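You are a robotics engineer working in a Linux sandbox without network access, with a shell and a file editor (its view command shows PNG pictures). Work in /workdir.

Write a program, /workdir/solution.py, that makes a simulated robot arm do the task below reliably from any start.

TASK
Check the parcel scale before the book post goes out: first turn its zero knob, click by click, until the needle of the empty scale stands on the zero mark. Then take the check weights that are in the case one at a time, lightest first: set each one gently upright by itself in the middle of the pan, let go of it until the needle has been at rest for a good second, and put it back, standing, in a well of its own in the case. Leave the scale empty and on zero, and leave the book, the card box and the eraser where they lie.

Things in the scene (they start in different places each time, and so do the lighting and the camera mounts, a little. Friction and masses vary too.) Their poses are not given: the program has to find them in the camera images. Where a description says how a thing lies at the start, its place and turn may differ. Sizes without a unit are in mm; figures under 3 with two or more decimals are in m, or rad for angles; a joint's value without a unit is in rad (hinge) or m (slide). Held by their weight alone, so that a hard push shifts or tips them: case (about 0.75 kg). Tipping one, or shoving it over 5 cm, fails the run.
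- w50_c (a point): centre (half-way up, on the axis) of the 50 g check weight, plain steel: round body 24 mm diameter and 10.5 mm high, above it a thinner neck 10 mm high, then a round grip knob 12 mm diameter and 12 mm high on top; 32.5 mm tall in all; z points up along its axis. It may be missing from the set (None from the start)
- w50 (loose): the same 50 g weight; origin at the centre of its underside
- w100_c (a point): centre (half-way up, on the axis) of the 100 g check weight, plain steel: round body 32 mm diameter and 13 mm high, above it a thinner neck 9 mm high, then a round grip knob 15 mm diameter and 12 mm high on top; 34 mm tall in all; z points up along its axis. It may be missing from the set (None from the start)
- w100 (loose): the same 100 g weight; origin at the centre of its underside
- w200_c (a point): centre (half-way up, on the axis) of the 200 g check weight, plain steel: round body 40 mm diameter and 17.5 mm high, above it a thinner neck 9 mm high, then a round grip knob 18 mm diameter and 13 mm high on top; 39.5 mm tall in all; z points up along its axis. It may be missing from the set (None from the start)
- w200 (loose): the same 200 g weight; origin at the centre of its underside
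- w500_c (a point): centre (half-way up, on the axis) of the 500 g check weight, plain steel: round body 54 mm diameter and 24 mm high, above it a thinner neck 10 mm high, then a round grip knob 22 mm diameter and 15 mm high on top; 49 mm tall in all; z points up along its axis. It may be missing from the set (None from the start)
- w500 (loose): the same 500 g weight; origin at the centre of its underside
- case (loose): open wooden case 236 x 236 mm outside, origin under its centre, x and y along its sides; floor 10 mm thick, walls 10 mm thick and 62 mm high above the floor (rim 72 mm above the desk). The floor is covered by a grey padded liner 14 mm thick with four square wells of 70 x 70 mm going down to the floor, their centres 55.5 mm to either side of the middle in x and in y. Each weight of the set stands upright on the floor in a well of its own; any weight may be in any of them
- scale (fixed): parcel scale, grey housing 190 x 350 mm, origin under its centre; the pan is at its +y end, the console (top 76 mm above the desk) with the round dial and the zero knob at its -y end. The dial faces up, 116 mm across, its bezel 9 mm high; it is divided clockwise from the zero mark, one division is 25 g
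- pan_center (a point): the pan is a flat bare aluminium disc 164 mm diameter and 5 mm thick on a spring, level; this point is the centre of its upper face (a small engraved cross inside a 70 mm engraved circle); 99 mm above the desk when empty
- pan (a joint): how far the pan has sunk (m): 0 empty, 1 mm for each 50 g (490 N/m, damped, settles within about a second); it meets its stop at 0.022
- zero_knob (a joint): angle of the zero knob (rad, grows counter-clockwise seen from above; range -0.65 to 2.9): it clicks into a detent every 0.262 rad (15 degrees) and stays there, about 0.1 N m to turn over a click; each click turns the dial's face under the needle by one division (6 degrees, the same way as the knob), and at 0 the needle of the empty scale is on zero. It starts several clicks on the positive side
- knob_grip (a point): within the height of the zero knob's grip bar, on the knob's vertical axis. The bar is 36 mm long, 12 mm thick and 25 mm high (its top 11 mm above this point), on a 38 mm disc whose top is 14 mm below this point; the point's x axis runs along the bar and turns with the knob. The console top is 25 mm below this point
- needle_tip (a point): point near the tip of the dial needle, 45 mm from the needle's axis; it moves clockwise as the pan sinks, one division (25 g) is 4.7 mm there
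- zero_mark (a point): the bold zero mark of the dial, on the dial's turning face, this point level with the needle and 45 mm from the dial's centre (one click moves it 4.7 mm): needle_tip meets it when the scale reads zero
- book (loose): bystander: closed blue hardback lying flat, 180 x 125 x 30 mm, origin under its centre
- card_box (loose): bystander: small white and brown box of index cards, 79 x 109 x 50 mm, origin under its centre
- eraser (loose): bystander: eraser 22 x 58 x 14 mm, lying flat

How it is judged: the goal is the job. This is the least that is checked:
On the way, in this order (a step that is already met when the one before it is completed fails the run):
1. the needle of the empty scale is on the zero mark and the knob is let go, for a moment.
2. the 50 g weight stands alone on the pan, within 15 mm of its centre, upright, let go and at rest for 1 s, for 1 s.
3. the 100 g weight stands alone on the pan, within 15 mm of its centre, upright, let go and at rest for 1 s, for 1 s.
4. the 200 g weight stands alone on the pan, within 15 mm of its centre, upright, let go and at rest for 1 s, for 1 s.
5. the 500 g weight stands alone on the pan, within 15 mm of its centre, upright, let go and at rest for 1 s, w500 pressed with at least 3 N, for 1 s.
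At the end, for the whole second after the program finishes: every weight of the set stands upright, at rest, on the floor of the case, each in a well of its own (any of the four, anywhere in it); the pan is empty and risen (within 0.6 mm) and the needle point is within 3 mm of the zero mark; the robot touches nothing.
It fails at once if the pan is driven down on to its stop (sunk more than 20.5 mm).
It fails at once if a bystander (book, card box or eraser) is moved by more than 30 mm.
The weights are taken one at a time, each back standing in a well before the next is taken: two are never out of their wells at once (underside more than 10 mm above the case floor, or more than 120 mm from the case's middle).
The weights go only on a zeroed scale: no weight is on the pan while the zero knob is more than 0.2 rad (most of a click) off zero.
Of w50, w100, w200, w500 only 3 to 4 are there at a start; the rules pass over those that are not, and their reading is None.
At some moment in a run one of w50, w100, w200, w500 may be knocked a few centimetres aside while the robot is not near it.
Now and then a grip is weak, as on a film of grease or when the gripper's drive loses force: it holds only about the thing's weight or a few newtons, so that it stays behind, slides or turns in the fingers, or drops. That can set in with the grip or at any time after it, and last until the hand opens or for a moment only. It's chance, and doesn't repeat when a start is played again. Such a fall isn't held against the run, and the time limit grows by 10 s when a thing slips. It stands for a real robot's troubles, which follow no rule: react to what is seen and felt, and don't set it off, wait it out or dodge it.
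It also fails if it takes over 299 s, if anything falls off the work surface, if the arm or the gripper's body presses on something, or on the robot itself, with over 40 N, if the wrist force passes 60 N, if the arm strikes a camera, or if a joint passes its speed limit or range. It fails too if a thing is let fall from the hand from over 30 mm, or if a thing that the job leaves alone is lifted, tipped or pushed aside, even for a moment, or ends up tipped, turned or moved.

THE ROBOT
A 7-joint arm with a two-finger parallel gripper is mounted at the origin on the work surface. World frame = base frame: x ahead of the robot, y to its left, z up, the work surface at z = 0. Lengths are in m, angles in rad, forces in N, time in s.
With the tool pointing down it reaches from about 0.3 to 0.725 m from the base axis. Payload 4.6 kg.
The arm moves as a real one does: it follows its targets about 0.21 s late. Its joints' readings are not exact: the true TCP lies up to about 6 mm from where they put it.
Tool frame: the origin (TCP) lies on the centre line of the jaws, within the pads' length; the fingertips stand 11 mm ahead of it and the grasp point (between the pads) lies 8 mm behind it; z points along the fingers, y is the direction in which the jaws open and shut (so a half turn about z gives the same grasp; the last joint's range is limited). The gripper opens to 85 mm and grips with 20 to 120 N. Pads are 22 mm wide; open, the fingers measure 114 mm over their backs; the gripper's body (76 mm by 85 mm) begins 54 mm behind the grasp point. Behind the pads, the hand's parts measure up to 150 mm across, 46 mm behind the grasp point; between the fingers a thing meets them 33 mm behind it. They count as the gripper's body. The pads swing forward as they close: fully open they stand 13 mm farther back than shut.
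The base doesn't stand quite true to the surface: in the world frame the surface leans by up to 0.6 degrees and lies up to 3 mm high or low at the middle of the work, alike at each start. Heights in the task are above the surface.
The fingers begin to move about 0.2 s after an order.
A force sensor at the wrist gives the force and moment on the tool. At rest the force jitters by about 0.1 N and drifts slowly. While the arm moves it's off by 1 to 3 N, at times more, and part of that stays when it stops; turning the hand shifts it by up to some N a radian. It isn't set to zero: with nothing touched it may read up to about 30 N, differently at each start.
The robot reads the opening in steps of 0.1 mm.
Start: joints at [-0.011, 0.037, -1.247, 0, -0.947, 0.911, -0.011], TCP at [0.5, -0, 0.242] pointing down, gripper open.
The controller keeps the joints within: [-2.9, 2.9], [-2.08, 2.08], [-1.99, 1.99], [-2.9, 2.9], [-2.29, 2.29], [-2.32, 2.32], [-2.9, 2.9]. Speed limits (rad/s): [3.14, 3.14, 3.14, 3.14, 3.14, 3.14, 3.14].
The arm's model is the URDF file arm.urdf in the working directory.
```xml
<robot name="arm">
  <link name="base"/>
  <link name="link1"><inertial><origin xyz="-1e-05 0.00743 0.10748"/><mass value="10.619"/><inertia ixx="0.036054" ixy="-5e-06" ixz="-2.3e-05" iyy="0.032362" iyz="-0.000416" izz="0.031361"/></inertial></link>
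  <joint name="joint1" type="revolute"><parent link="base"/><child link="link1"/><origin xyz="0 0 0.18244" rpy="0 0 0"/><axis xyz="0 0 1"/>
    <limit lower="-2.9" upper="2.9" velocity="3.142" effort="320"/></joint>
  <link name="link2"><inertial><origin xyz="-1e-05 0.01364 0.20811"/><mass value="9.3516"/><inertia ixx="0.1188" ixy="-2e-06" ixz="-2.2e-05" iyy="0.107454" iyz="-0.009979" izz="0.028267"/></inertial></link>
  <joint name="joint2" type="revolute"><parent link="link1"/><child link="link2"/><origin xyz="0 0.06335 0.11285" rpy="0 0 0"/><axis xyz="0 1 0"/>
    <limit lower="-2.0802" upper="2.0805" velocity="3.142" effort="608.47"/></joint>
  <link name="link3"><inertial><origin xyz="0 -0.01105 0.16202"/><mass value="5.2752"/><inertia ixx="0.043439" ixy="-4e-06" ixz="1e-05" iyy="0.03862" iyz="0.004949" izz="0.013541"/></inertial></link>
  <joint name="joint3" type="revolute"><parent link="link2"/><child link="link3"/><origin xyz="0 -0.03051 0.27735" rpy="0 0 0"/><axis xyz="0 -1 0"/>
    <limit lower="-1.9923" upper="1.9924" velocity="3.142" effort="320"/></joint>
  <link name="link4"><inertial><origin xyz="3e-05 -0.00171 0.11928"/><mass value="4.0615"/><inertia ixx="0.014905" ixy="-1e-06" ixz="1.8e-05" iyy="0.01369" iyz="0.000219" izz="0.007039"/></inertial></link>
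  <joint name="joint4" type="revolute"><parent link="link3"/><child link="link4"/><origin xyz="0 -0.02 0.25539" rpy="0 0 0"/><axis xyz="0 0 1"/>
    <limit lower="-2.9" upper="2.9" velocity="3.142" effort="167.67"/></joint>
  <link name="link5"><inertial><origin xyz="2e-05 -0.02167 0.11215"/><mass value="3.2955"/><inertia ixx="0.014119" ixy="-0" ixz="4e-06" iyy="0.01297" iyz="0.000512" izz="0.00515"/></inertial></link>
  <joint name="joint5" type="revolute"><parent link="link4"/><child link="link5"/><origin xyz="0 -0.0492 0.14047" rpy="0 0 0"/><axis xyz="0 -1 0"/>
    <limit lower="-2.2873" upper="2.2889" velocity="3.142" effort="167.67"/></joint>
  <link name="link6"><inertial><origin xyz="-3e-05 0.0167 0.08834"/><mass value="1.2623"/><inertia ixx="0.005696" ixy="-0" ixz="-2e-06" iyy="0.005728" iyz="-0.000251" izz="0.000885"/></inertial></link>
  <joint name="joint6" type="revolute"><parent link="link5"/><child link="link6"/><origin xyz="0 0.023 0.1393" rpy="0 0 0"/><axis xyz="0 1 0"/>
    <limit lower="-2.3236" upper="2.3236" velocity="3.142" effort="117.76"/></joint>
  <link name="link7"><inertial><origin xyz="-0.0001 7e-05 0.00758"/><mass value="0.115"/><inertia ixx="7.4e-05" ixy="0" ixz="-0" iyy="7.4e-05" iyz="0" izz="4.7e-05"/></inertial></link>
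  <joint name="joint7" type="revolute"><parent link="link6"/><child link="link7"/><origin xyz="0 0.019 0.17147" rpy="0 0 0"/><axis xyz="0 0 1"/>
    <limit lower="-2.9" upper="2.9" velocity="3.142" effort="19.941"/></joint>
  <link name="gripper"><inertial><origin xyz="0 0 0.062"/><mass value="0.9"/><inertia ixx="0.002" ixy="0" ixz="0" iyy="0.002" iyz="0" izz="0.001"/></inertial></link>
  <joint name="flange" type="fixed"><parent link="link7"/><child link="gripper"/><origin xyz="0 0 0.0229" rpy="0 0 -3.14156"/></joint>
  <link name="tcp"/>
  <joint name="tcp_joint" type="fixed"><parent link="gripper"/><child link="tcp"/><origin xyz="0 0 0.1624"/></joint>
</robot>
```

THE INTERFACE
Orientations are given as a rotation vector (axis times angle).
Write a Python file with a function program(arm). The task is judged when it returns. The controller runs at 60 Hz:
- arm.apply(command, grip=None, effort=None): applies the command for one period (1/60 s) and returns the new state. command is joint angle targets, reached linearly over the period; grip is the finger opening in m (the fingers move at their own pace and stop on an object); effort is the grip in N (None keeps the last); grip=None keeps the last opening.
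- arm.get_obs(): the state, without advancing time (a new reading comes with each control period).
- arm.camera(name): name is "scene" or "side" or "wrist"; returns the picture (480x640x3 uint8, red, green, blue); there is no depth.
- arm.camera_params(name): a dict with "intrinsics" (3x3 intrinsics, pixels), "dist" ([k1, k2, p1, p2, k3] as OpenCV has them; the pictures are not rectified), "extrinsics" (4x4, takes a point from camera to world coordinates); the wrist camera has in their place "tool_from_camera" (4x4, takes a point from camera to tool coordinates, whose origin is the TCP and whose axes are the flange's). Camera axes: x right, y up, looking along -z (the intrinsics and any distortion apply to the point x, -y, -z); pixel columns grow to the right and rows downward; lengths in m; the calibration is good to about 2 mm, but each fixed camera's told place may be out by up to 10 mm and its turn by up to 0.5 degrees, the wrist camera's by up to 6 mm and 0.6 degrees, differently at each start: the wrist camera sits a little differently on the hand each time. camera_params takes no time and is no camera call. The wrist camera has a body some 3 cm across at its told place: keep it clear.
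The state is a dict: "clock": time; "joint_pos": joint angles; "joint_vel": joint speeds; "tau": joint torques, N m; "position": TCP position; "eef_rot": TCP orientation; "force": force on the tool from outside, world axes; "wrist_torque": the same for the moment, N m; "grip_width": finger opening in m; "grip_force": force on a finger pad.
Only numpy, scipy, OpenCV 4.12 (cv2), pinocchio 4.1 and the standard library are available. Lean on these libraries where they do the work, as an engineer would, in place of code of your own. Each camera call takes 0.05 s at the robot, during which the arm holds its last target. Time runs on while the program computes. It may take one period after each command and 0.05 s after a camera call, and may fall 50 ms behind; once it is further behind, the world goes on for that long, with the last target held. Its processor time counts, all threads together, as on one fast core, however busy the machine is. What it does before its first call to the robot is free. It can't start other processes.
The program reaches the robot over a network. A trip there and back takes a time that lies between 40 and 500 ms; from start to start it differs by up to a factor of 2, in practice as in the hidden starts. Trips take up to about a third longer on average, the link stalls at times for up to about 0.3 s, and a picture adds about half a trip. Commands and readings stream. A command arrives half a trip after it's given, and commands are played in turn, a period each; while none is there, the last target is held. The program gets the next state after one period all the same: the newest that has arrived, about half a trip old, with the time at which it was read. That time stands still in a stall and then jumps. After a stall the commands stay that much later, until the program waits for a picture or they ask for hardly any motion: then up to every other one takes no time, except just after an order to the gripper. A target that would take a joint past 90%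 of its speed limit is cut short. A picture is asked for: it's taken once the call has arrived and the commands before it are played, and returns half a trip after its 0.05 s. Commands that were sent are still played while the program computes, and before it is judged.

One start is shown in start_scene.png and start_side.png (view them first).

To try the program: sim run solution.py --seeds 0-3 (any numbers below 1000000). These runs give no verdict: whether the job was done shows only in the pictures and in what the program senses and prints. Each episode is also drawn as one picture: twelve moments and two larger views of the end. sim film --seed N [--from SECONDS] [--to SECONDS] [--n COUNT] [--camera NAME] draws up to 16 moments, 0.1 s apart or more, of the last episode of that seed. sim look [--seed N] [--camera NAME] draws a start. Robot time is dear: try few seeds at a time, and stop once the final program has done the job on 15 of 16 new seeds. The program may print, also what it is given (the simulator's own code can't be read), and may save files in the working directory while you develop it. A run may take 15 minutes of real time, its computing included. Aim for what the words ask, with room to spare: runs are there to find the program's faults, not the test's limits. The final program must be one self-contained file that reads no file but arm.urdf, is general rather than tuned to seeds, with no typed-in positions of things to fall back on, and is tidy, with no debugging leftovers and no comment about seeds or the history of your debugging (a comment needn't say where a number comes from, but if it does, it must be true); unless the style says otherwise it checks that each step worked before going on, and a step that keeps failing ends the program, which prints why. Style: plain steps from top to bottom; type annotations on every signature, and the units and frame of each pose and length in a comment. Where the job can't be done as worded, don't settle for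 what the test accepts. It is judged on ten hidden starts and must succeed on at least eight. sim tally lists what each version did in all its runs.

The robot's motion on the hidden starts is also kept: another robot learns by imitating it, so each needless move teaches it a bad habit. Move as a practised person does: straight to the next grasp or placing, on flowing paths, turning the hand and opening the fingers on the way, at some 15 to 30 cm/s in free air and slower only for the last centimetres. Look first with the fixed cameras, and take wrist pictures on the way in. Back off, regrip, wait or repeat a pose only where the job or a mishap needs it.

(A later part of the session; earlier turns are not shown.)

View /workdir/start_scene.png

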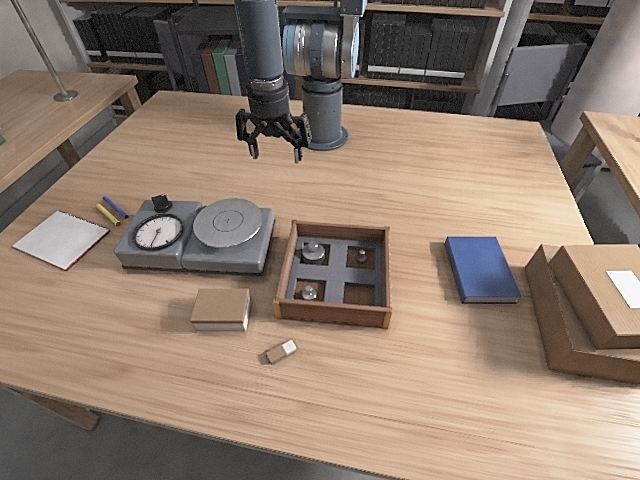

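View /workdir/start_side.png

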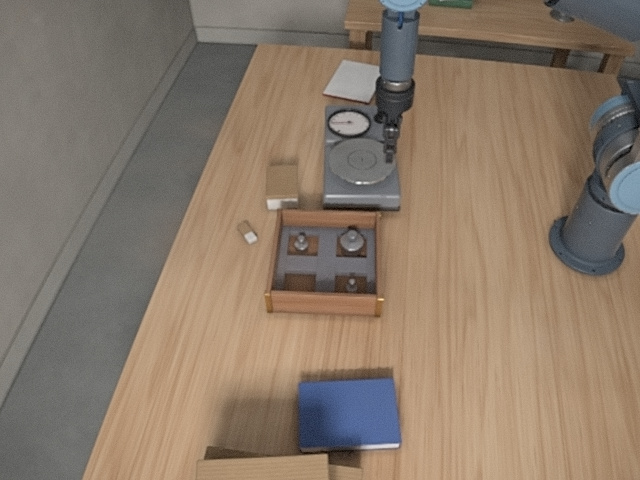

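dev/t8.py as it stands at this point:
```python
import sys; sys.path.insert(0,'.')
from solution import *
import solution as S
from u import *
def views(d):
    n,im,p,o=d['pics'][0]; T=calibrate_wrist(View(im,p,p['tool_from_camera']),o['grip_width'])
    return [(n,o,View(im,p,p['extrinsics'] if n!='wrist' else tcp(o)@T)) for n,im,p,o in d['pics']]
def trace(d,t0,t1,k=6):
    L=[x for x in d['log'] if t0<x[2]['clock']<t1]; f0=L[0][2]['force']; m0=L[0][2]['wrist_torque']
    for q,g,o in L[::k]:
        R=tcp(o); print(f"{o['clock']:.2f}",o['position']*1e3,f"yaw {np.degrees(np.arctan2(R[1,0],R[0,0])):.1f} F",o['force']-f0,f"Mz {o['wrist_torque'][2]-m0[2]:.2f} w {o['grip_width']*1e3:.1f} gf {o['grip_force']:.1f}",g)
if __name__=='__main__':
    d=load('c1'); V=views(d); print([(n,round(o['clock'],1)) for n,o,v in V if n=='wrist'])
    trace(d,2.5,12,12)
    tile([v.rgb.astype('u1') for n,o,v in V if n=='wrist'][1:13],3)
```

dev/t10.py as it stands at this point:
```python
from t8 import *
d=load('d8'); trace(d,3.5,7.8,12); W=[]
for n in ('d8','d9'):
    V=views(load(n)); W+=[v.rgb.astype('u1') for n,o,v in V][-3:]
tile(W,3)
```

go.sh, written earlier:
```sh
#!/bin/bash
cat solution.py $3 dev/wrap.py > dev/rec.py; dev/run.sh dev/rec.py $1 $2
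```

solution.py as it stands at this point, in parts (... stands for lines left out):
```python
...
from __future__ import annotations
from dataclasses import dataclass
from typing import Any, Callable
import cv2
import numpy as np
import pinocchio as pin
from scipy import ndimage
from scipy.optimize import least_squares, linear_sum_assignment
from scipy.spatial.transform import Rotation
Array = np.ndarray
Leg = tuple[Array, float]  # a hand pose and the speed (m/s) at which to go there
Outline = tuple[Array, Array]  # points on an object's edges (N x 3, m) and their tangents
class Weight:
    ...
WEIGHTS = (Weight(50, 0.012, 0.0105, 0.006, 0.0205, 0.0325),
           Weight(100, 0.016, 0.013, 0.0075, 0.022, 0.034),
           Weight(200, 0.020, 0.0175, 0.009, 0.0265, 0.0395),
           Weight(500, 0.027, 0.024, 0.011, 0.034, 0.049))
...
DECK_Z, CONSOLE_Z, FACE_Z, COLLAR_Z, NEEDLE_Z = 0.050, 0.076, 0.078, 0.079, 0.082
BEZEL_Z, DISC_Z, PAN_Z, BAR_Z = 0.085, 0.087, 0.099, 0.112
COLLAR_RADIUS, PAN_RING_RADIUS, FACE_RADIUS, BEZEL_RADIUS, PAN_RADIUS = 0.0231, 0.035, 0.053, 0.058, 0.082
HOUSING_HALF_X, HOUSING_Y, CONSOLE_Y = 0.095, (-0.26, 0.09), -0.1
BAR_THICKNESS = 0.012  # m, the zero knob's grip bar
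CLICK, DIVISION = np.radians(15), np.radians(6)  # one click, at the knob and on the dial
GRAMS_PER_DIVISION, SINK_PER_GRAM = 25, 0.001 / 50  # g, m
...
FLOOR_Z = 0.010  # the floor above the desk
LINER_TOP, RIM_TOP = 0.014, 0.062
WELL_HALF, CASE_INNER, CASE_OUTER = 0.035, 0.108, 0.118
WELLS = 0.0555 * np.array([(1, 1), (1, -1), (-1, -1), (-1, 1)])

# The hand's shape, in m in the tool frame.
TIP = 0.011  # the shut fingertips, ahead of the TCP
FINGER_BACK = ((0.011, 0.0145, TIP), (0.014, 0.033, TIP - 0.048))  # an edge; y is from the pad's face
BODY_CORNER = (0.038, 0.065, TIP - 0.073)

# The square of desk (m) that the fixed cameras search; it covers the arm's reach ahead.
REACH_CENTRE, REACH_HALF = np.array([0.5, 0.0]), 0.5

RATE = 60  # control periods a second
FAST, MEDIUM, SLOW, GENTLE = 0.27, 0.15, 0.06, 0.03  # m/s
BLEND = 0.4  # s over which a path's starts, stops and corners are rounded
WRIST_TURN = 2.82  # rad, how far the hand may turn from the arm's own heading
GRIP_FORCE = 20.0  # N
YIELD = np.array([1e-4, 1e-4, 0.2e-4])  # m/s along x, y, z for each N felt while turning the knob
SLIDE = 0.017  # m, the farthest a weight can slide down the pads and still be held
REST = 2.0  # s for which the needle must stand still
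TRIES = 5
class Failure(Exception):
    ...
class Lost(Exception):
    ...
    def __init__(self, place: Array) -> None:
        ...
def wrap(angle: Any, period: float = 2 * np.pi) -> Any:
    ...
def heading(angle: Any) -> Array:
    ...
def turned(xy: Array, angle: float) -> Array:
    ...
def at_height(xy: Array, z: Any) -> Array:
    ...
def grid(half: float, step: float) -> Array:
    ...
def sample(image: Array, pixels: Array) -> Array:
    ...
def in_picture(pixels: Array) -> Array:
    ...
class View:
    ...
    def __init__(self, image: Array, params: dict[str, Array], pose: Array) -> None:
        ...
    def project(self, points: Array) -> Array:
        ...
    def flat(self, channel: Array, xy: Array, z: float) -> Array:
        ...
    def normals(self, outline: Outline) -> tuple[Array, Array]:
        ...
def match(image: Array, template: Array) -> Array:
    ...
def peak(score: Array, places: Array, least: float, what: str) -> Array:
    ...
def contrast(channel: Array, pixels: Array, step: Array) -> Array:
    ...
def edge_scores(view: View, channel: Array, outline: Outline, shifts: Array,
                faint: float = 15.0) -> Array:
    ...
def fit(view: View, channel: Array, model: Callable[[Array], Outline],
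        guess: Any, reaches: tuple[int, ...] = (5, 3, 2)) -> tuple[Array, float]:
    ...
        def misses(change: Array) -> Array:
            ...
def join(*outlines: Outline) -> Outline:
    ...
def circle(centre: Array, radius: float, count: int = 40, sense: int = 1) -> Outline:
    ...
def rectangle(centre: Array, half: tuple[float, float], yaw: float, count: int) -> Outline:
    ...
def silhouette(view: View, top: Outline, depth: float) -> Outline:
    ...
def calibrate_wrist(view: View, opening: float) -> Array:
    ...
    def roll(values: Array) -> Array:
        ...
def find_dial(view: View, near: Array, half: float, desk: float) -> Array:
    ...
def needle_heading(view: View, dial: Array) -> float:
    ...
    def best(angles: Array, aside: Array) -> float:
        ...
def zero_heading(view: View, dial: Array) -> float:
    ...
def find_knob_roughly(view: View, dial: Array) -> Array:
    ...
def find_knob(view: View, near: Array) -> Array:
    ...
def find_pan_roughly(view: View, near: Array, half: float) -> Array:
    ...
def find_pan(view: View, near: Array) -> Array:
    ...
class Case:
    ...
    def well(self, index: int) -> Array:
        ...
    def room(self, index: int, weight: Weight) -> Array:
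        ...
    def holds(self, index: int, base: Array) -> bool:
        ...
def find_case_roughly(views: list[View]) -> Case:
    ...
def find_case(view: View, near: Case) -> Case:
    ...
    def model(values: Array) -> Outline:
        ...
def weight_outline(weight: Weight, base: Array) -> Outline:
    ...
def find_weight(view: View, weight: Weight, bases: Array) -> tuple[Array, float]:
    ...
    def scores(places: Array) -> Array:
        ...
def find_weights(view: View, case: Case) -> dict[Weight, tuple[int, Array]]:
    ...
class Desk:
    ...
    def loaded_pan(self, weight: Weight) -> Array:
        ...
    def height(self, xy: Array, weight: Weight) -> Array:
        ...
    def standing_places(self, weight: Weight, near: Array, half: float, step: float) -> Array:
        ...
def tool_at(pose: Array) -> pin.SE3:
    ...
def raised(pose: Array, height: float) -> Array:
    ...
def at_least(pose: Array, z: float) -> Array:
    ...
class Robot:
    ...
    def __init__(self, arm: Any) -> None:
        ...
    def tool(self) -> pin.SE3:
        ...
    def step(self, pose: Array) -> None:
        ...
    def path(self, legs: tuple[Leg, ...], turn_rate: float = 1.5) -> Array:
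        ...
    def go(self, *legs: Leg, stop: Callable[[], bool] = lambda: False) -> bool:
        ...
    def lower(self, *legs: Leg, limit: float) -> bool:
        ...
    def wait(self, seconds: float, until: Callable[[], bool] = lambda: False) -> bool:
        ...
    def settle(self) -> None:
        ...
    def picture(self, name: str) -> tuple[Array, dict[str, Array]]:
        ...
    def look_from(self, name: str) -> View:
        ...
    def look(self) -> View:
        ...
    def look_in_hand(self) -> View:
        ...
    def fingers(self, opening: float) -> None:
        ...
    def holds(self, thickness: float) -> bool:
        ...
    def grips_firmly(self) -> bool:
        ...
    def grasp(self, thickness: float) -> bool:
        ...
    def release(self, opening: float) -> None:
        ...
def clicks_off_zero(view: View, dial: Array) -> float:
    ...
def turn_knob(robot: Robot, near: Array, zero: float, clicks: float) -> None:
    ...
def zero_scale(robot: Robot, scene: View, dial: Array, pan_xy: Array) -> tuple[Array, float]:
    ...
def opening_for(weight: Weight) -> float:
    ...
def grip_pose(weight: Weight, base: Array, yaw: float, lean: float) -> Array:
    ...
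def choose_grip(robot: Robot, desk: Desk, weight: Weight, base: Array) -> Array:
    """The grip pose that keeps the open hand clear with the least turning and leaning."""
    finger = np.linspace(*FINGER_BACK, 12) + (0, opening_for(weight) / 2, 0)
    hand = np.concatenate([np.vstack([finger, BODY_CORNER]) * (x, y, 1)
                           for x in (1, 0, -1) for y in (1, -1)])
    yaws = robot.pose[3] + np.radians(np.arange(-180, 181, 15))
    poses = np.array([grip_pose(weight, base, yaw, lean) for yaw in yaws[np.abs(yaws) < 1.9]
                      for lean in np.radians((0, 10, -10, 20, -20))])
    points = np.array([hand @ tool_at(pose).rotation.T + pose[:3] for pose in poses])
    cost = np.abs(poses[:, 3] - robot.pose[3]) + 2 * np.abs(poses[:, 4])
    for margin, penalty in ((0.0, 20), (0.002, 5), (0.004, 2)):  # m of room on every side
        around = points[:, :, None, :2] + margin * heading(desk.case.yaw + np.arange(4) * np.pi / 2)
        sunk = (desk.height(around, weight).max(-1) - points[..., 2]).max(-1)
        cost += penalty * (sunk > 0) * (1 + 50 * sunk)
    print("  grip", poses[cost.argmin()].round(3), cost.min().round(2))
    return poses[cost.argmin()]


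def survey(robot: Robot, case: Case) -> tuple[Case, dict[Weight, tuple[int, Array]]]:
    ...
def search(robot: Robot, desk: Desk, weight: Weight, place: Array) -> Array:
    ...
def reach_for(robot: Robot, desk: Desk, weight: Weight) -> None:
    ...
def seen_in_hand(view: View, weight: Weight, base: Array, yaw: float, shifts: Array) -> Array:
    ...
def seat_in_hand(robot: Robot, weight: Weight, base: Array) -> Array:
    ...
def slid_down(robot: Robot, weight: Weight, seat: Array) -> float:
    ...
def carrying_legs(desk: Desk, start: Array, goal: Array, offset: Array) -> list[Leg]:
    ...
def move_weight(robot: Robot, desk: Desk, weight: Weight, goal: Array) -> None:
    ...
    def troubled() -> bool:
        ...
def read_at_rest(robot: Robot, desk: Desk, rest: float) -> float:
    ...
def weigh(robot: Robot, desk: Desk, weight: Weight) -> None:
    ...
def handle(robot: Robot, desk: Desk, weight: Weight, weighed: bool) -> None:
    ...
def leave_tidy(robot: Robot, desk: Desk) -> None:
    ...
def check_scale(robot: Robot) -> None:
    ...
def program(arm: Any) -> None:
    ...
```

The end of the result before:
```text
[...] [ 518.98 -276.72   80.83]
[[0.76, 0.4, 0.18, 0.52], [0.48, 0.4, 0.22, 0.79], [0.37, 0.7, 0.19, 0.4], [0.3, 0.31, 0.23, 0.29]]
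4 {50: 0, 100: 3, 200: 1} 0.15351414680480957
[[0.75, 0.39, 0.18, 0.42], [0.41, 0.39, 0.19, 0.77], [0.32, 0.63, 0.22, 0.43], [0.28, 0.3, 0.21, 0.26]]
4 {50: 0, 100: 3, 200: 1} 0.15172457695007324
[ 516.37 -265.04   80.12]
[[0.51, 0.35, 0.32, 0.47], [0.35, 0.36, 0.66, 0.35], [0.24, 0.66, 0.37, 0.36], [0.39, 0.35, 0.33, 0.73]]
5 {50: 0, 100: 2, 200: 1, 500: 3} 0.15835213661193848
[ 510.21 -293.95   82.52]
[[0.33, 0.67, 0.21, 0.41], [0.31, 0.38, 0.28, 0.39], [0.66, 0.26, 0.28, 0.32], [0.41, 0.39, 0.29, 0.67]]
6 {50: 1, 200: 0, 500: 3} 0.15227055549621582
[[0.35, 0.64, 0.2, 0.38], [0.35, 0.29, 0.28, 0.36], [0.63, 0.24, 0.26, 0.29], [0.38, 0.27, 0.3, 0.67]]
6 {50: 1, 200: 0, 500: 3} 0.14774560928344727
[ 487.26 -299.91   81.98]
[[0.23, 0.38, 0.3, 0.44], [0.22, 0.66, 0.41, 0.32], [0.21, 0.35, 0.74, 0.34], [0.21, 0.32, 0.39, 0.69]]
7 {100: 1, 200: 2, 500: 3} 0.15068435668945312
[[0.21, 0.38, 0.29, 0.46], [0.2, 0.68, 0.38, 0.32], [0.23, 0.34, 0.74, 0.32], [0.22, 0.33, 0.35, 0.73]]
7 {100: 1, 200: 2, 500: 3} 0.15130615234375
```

```bash
cd /workdir; python3 - <<'E'
s=open('solution.py').read()
s=s.replace('''    for margin, penalty in''','''    wrists = np.array([tool_at(pose).act(np.array(WRIST)) for pose in poses])
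    cost += 100 * (np.linalg.norm(wrists - SHOULDER, axis=1) > WRIST_REACH)
    for margin, penalty in''')
s=s.replace('''
# The square of desk''','''WRIST = (0.0, 0.0, -0.357)  # joint 6, which keeps within WRIST_REACH of the shoulder
SHOULDER, WRIST_REACH = (0.0, 0.0, 0.295), 0.795  # m, world frame

# The square of desk''')
open('solution.py','w').write(s)
E
dev/go.sh 0,10,11,14 e
```

```text
seed 0: ran (73.78 s, 1.07 s of it while the program computed)
  peaks (forces smoothed over 0.04 s; joint_speed as a share of its limit): {'wrist_N': 22.79, 'joint_speed': 0.62}
  printed:
    Turning the zero knob by 7.0 clicks
    give [-1.   0.4  0.5  0.   0. ] [0.7 8.4 6.4] [ 0.4987 -0.2854  0.0813]
    off -0.01 [ 0.6017 -0.1096  0.1035]
    [[0.41, 0.47, 0.38, 0.44], [0.79, 0.35, 0.38, 0.32], [0.35, 0.27, 0.7, 0.31], [0.32, 0.29, 0.35, 0.74]]
      grip [ 0.597  0.193  0.041 -0.628  0.   ] 0.0
    50 [0.5957 0.1913 0.0111] [ 3.8 -1.7] 0.56
      grip [ 0.596  0.191  0.041 -0.628  0.   ] 0.0
      slide [ -0.2   0.  -29.5] 0.5 0.46 0.46 0.22
    The 50 g weight reads about 47 g [0.5 0.  0. ] 0.35
      slide [  0.3  -0.2 -29.8] 0.7 0.39 0.39 0.23
      grip [ 0.583  0.306  0.043 -0.628  0.   ] 0.0
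    100 [0.5815 0.3048 0.0101] [5.3 1.4] 0.69
      grip [ 0.581  0.305  0.041 -0.628  0.   ] 0.0
      slide [ -0.2   1.1 -31. ] 3.8 0.38 0.14 0.36
    The 100 g weight reads about 95 g [0. 0. 0.] 0.38
      slide [ -0.2  -0.7 -31. ] -0.2 0.38 0.38 0.24
      grip [ 0.484  0.185  0.047 -0.628  0.   ] 0.0
    200 [0.484  0.182  0.0123] [2.1 4.2] 0.58
      grip [ 0.484  0.182  0.048 -0.628  0.   ] 0.0
      slide [ -1.2   1.1 -35.5] 0.0 0.37 0.37 0.17
    The 200 g weight reads about 200 g [-1.   1.5  0. ] 0.37
      slide [ -1.6   0.9 -35.8] -0.5 0.34 0.34 0.19
      grip [ 0.474  0.284  0.055 -0.628  0.   ] 0.0
    500 [0.4714 0.2834 0.0097] [ 4.4 -5.4] 0.67
      grip [ 0.471  0.283  0.053 -0.628  0.   ] 0.0
      slide [  0.4   0.6 -43. ] 0.0 0.44 0.44 0.21
    The 500 g weight reads about 499 g [1.  0.3 0. ] 0.38
      slide [  0.9   0.5 -43.3] 0.5 0.53 0.53 0.24
    [[0.46, 0.49, 0.33, 0.45], [0.79, 0.33, 0.37, 0.35], [0.4, 0.21, 0.7, 0.36], [0.28, 0.27, 0.35, 0.77]]
    Done: the scale is empty and on zero, and the weights are back in the case
seed 10: ran (70.95 s, 1.1 s of it while the program computed)
  peaks (forces smoothed over 0.04 s; joint_speed as a share of its limit): {'wrist_N': 18.73, 'joint_speed': 0.49}
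  printed:
    Turning the zero knob by 5.0 clicks
    give [-0.5  0.2  0.5  0.   0. ] [-0.6 -0.5  4.6] [ 0.5224 -0.2923  0.0825]
    off 0.01 [ 0.6145 -0.1116  0.1029]
    [[0.75, 0.36, 0.38, 0.49], [0.4, 0.52, 0.46, 0.34], [0.25, 0.3, 0.71, 0.33], [0.31, 0.28, 0.36, 0.77]]
      grip [ 0.576  0.263  0.042 -0.576  0.   ] 0.0
    50 [0.5742 0.2629 0.0115] [1.8 2.8] 0.64
      grip [ 0.574  0.263  0.041 -0.576  0.   ] 0.0
      slide [ -0.3  -0.4 -29.5] 0.7 0.38 0.38 0.14
    The 50 g weight reads about 48 g [0.  0.8 0. ] 0.31
    The grip on the 50 g weight is weak: setting it back
      slide [  0.    0.  -29.8] -0.2 0.3 0.3 0.16
      slide [  0.1   0.4 -29.8] -2.0 0.32 0.32 0.09
      grip [ 0.591  0.154  0.044 -0.576  0.   ] 0.0
    100 [0.6162 0.1457 0.011 ] [19.1 -8.9] 0.5
      grip [ 0.616  0.146  0.042 -0.314  0.349] 3.36
      slide [ -1.1   0.4 -31. ] 0.7 0.47 0.47 0.4
    The 100 g weight reads about 96 g [-1.   0.5  0. ] 0.49
      slide [ -1.    0.3 -31.3] 1.0 0.51 0.51 0.44
      grip [ 0.486  0.134  0.048 -0.314  0.   ] 0.0
    200 [0.4851 0.1312 0.0118] [-1.7  3.7] 0.58
      grip [ 0.485  0.131  0.047 -0.314  0.   ] 0.0
      slide [ -1.5  -0.  -35.5] 1.0 0.39 0.39 0.2
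    The 200 g weight reads about 197 g [-1.   0.5  0. ] 0.42
      slide [ -1.7   0.  -35.8] -0.5 0.37 0.37 0.29
      grip [ 0.467  0.24   0.056 -0.314  0.   ] 0.0
    500 [0.4652 0.2403 0.0111] [1.2 2.4] 0.67
      grip [ 0.465  0.24   0.054 -0.314  0.   ] 0.0
      slide [ -0.9   0.5 -43. ] 0.5 0.46 0.46 0.2
    The 500 g weight reads about 499 g [-0.5  0.5  0. ] 0.44
      slide [ -1.2   0.7 -43.3] 0.5 0.55 0.55 0.2
    [[0.76, 0.33, 0.37, 0.48], [0.43, 0.5, 0.43, 0.32], [0.32, 0.33, 0.73, 0.34], [0.42, 0.24, 0.33, 0.77]]
    Done: the scale is empty and on zero, and the weights are back in the case
seed 11: ran (57.91 s, 0.91 s of it while the program computed)
  peaks (forces smoothed over 0.04 s; joint_speed as a share of its limit): {'wrist_N': 22.35, 'joint_speed': 0.62}
  printed:
    Turning the zero knob by 7.0 clicks
    give [-2.2 -0.1  0.7  0.   0. ] [-4.9  5.9  6.9] [ 0.4791 -0.2731  0.081 ]
    off -0.05 [ 0.5611 -0.0886  0.1002]
    [[0.22, 0.62, 0.37, 0.47], [0.18, 0.38, 0.7, 0.36], [0.18, 0.29, 0.38, 0.31], [0.17, 0.35, 0.34, 0.71]]
      grip [0.644 0.19  0.041 0.681 0.   ] 0.0
    50 [0.6425 0.1895 0.0112] [-3.4 -1.9] 0.57
      grip [0.642 0.189 0.041 0.681 0.   ] 0.0
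      slide [ -1.2   0.5 -29.5] 0.5 0.28 0.28 0.23
    The 50 g weight reads about 47 g [-0.2 -0.8  0. ] 0.4
    The grip on the 50 g weight is weak: setting it back
      slide [ -1.5   0.3 -29.8] -0.2 0.33 0.33 0.21
      slide [ -1.5   0.2 -29.8] -0.2 0.41 0.41 0.16
      grip [0.542 0.202 0.043 0.681 0.   ] 0.0
    100 [0.5422 0.2043 0.0118] [ 3.2 -3. ] 0.66
      grip [0.542 0.204 0.043 0.681 0.   ] 0.0
      slide [ -1.1   0.4 -31. ] -0.8 0.42 0.42 0.23
    The 100 g weight reads about 94 g [-0.8 -1.   0. ] 0.41
      slide [  1.5   2.3 -31.3] 0.0 0.33 0.33 0.17
      grip [0.547 0.319 0.055 0.419 0.   ] 0.26
    500 [0.5649 0.3249 0.0119] [8.1 8.2] 0.63
      grip [0.565 0.325 0.055 0.681 0.   ] 0.26
      slide [ -0.3   0.  -43. ] -2.0 0.36 0.36 0.35
    The 500 g weight reads about 500 g [-1.  -0.8  0. ] 0.5
      slide [ -0.9  -1.1 -43.3] 0.5 0.54 0.54 0.18
    [[0.21, 0.59, 0.35, 0.51], [0.18, 0.34, 0.71, 0.37], [0.2, 0.26, 0.38, 0.33], [0.2, 0.35, 0.34, 0.74]]
    Done: the scale is empty and on zero, and the weights are back in the case
seed 14: ran (54.21 s, 0.97 s of it while the program computed)
  peaks (forces smoothed over 0.04 s; joint_speed as a share of its limit): {'wrist_N': 19.7, 'joint_speed': 0.44}
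  printed:
    Turning the zero knob by 4.0 clicks
    give [-0.5  0.4  0.4  0.   0. ] [-0.9  2.6  5.7] [ 0.5374 -0.3037  0.0818]
    off 0.06 [ 0.5925 -0.1082  0.1023]
    [[0.22, 0.65, 0.3, 0.37], [0.23, 0.41, 0.35, 0.69], [0.22, 0.28, 0.73, 0.37], [0.2, 0.37, 0.38, 0.3]]
      grip [0.684 0.176 0.043 0.681 0.   ] 0.0
    50 [0.6834 0.1738 0.0123] [ 3.1 -2.2] 0.57
      grip [0.683 0.174 0.042 0.681 0.   ] 0.0
      slide [ -0.7   0.2 -29.5] 0.3 0.34 0.34 0.21
    The 50 g weight reads about 47 g [0.5 0.8 0. ] 0.38
      slide [  0.    0.  -29.8] -0.2 0.37 0.37 0.3
      grip [0.587 0.294 0.044 0.681 0.   ] 0.0
    100 [0.5854 0.2936 0.0119] [ 4.3 -4.6] 0.63
      grip [0.585 0.294 0.043 0.681 0.   ] 0.0
      slide [ -1.  -0. -31.] -0.2 0.36 0.36 0.33
    The 100 g weight reads about 92 g [1.  1.3 0. ] 0.36
      slide [ -1.8   0.3 -31.3] -1.2 0.36 0.36 0.25
      grip [0.573 0.191 0.049 0.681 0.   ] 0.0
    200 [0.5715 0.1898 0.0126] [0.7 2.1] 0.64
      grip [0.571 0.19  0.048 0.681 0.   ] 0.0
      slide [ -0.1  -1.5 -35.5] 0.0 0.32 0.32 0.28
    The 200 g weight reads about 195 g [-0.5 -0.3  0. ] 0.37
      slide [ -2.   -0.4 -35.8] -0.5 0.46 0.46 0.28
    [[0.19, 0.67, 0.3, 0.34], [0.23, 0.38, 0.35, 0.7], [0.23, 0.25, 0.6, 0.33], [0.17, 0.37, 0.18, 0.3]]
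    Done: the scale is empty and on zero, and the weights are back in the case
seed 0 drawn, picture: /workdir/pics/film_41_0.png
seed 10 drawn, picture: /workdir/pics/film_41_10.png
seed 11 drawn, picture: /workdir/pics/film_41_11.png
seed 14 drawn, picture: /workdir/pics/film_41_14.png
4 run
```

```bash
cd /workdir; cat > dev/t10.py <<'E'
from t8 import *
def events(d):
    L=d['log']; out=[]; held=False
    for q,g,o in L:
        if g!=0: held=False; continue
        if o['grip_force']>10: held=True
        elif held: out.append(round(o['clock'],2))
    return out
if __name__=='__main__':
  for n in ('e10','e11'):
    d=load(n); e=events(d); print(e); trace(d,e[0]-0.6,e[0]+0.8,4)
  V=views(load('e0')); w=[(o,v) for n,o,v in V if n=='wrist']; print([round(o['clock'],1) for o,v in w])
  V2=views(load('e10')); w2=[v for n,o,v in V2 if n=='wrist']
  Z=lambda v:cv2.resize(v.rgb[210:390,220:460].astype('u1'),(640,480),interpolation=cv2.INTER_CUBIC)
  tile([w[3][1].rgb.astype('u1'),w2[3].rgb.astype('u1'),w[4][1].rgb.astype('u1')]+[Z(w[i][1]) for i in (11,12,13,14,15,18)],3)
E
python3 dev/t10.py
```

View /workdir/dev/a.png

```text
[21.49, 21.5, 21.51, 21.54, 21.55, 21.57, 21.59, 21.6, 21.62, 21.64, 21.66, 21.68, 21.68, 21.71, 21.73, 21.74, 21.76, 21.77, 21.78, 21.81, 21.82, 21.84, 21.86, 22.01, 22.02, 22.04, 22.06, 22.07, 22.09, 22.11, 22.12, 22.14, 22.15, 22.17, 22.19, 22.21, 22.22, 22.24, 22.26, 22.27, 22.29, 22.3, 22.32, 22.33, 22.36]
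20.90 [ 614.41 -111.7   131.68] yaw -33.0 F [0. 0. 0.] Mz 0.00 w 40.0 gf 0.0 0.0
20.97 [ 614.42 -111.69  131.69] yaw -33.0 F [-0.12  0.06  0.02] Mz -0.01 w 40.0 gf 0.0 0.0
21.03 [ 614.41 -111.7   131.69] yaw -33.0 F [ 0.11  0.03 -0.07] Mz -0.00 w 37.5 gf 0.0 0.0
21.10 [ 614.41 -111.69  131.69] yaw -33.0 F [-0.04  0.02 -0.15] Mz -0.01 w 28.0 gf 0.0 0.0
21.17 [ 614.41 -111.7   131.69] yaw -33.0 F [-0.04 -0.12 -0.02] Mz -0.01 w 18.0 gf 0.0 0.0
21.23 [ 614.41 -111.69  131.68] yaw -33.0 F [ 0.1  -0.03  0.12] Mz -0.00 w 10.6 gf 21.3 0.0
21.43 [ 614.41 -111.7   131.68] yaw -33.0 F [-0.03 -0.03 -0.04] Mz -0.00 w 10.6 gf 21.2 0.0
21.49 [ 614.41 -111.7   131.67] yaw -33.0 F [ 0.    0.1  -0.05] Mz -0.01 w 11.4 gf 6.2 0.0
21.55 [ 614.42 -111.69  131.69] yaw -33.0 F [ 0.13  0.1  -0.19] Mz -0.00 w 11.6 gf 3.4 0.0
21.62 [ 614.41 -111.69  131.68] yaw -33.0 F [ 0.03  0.19 -0.08] Mz -0.00 w 11.6 gf 3.1 0.0
21.68 [ 614.42 -111.7   131.69] yaw -33.0 F [-0.05  0.19  0.02] Mz -0.00 w 11.6 gf 3.1 0.0
21.76 [ 614.42 -111.7   131.69] yaw -33.0 F [ 0.04  0.14 -0.03] Mz -0.01 w 11.6 gf 3.1 0.0
21.82 [ 614.41 -111.7   131.68] yaw -33.0 F [ 0.02  0.03 -0.02] Mz -0.00 w 11.6 gf 3.1 0.0
22.02 [ 614.41 -111.7   131.68] yaw -33.0 F [ 0.06  0.08 -0.31] Mz -0.01 w 11.6 gf 3.1 0.0
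22.09 [ 614.41 -111.69  131.68] yaw -33.0 F [0.07 0.04 0.04] Mz -0.00 w 11.6 gf 3.1 0.0
22.15 [ 614.41 -111.7   131.68] yaw -33.0 F [-0.04  0.04 -0.12] Mz -0.00 w 11.6 gf 3.1 0.0
22.22 [ 614.41 -111.7   131.69] yaw -33.0 F [-0.02  0.01 -0.13] Mz -0.00 w 11.6 gf 3.1 0.0
[21.52, 21.55, 21.56, 21.58, 21.59, 21.61, 21.63, 21.65, 21.66, 21.68, 21.69, 21.71, 21.73, 21.74, 21.77, 21.78, 21.8, 21.81, 21.83, 21.85, 21.86, 21.88, 21.89, 22.05, 22.07, 22.08, 22.1, 22.12, 22.14, 22.15, 22.17, 22.18, 22.2, 22.23, 22.24, 22.26, 22.27, 22.28, 22.29, 22.29, 22.29, 22.29, 22.29, 22.38, 22.41]
20.94 [561.14 -88.59 129.  ] yaw 39.0 F [0. 0. 0.] Mz 0.00 w 40.0 gf 0.0 0.0
21.00 [561.14 -88.59 129.01] yaw 39.0 F [-0.03  0.08  0.18] Mz -0.00 w 40.0 gf 0.0 0.0
21.07 [561.14 -88.6  129.01] yaw 39.0 F [-0.09  0.18 -0.08] Mz 0.01 w 37.5 gf 0.0 0.0
21.14 [561.14 -88.6  129.01] yaw 39.0 F [ 0.1   0.29 -0.1 ] Mz -0.00 w 28.0 gf 0.0 0.0
21.21 [561.14 -88.6  129.  ] yaw 39.0 F [ 0.11  0.15 -0.09] Mz -0.01 w 18.0 gf 0.0 0.0
21.27 [561.14 -88.6  129.01] yaw 39.0 F [0.19 0.06 0.16] Mz 0.01 w 10.6 gf 21.1 0.0
21.47 [561.1  -88.59 128.96] yaw 39.0 F [0.14 0.07 0.02] Mz -0.00 w 10.6 gf 21.1 0.0
21.52 [561.09 -88.59 128.95] yaw 39.0 F [0.09 0.17 0.04] Mz -0.01 w 11.5 gf 4.7 0.0
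21.59 [561.1  -88.59 128.96] yaw 39.0 F [-0.05 -0.   -0.04] Mz -0.00 w 11.9 gf 1.3 0.0
21.66 [561.09 -88.58 128.95] yaw 39.0 F [0.05 0.02 0.08] Mz -0.01 w 11.9 gf 1.3 0.0
21.73 [561.1  -88.59 128.95] yaw 39.0 F [-0.11 -0.13 -0.09] Mz -0.00 w 11.9 gf 1.5 0.0
21.80 [561.1  -88.59 128.96] yaw 39.0 F [ 0.12 -0.07  0.03] Mz 0.00 w 11.9 gf 1.6 0.0
21.86 [561.1  -88.59 128.96] yaw 39.0 F [ 0.1  -0.02 -0.11] Mz -0.00 w 11.9 gf 1.7 0.0
22.07 [561.09 -88.59 128.95] yaw 39.0 F [-0.03  0.    0.03] Mz -0.00 w 11.9 gf 1.7 0.0
22.14 [561.1  -88.59 128.95] yaw 39.0 F [ 0.03  0.06 -0.14] Mz 0.00 w 11.9 gf 1.7 0.0
22.20 [561.09 -88.59 128.95] yaw 39.0 F [0.08 0.09 0.17] Mz 0.01 w 11.9 gf 1.7 0.0
22.27 [561.1  -88.59 128.95] yaw 39.0 F [ 0.03 -0.03  0.04] Mz -0.00 w 11.9 gf 1.7 0.0
22.29 [561.1  -88.59 128.95] yaw 39.0 F [ 0.07  0.15 -0.12] Mz 0.00 w 11.9 gf 1.7 0.0
[0.1, 2.8, 9.2, 11.8, 13.6, 15.2, 17.4, 21.4, 22.1, 24.4, 27.4, 29.5, 32.1, 36.1, 37.2, 39.8, 43.8, 45.6, 47.7, 51.7, 52.4, 54.6, 57.3, 58.9, 61.4, 65.4, 66.2, 68.8, 71.7]
```

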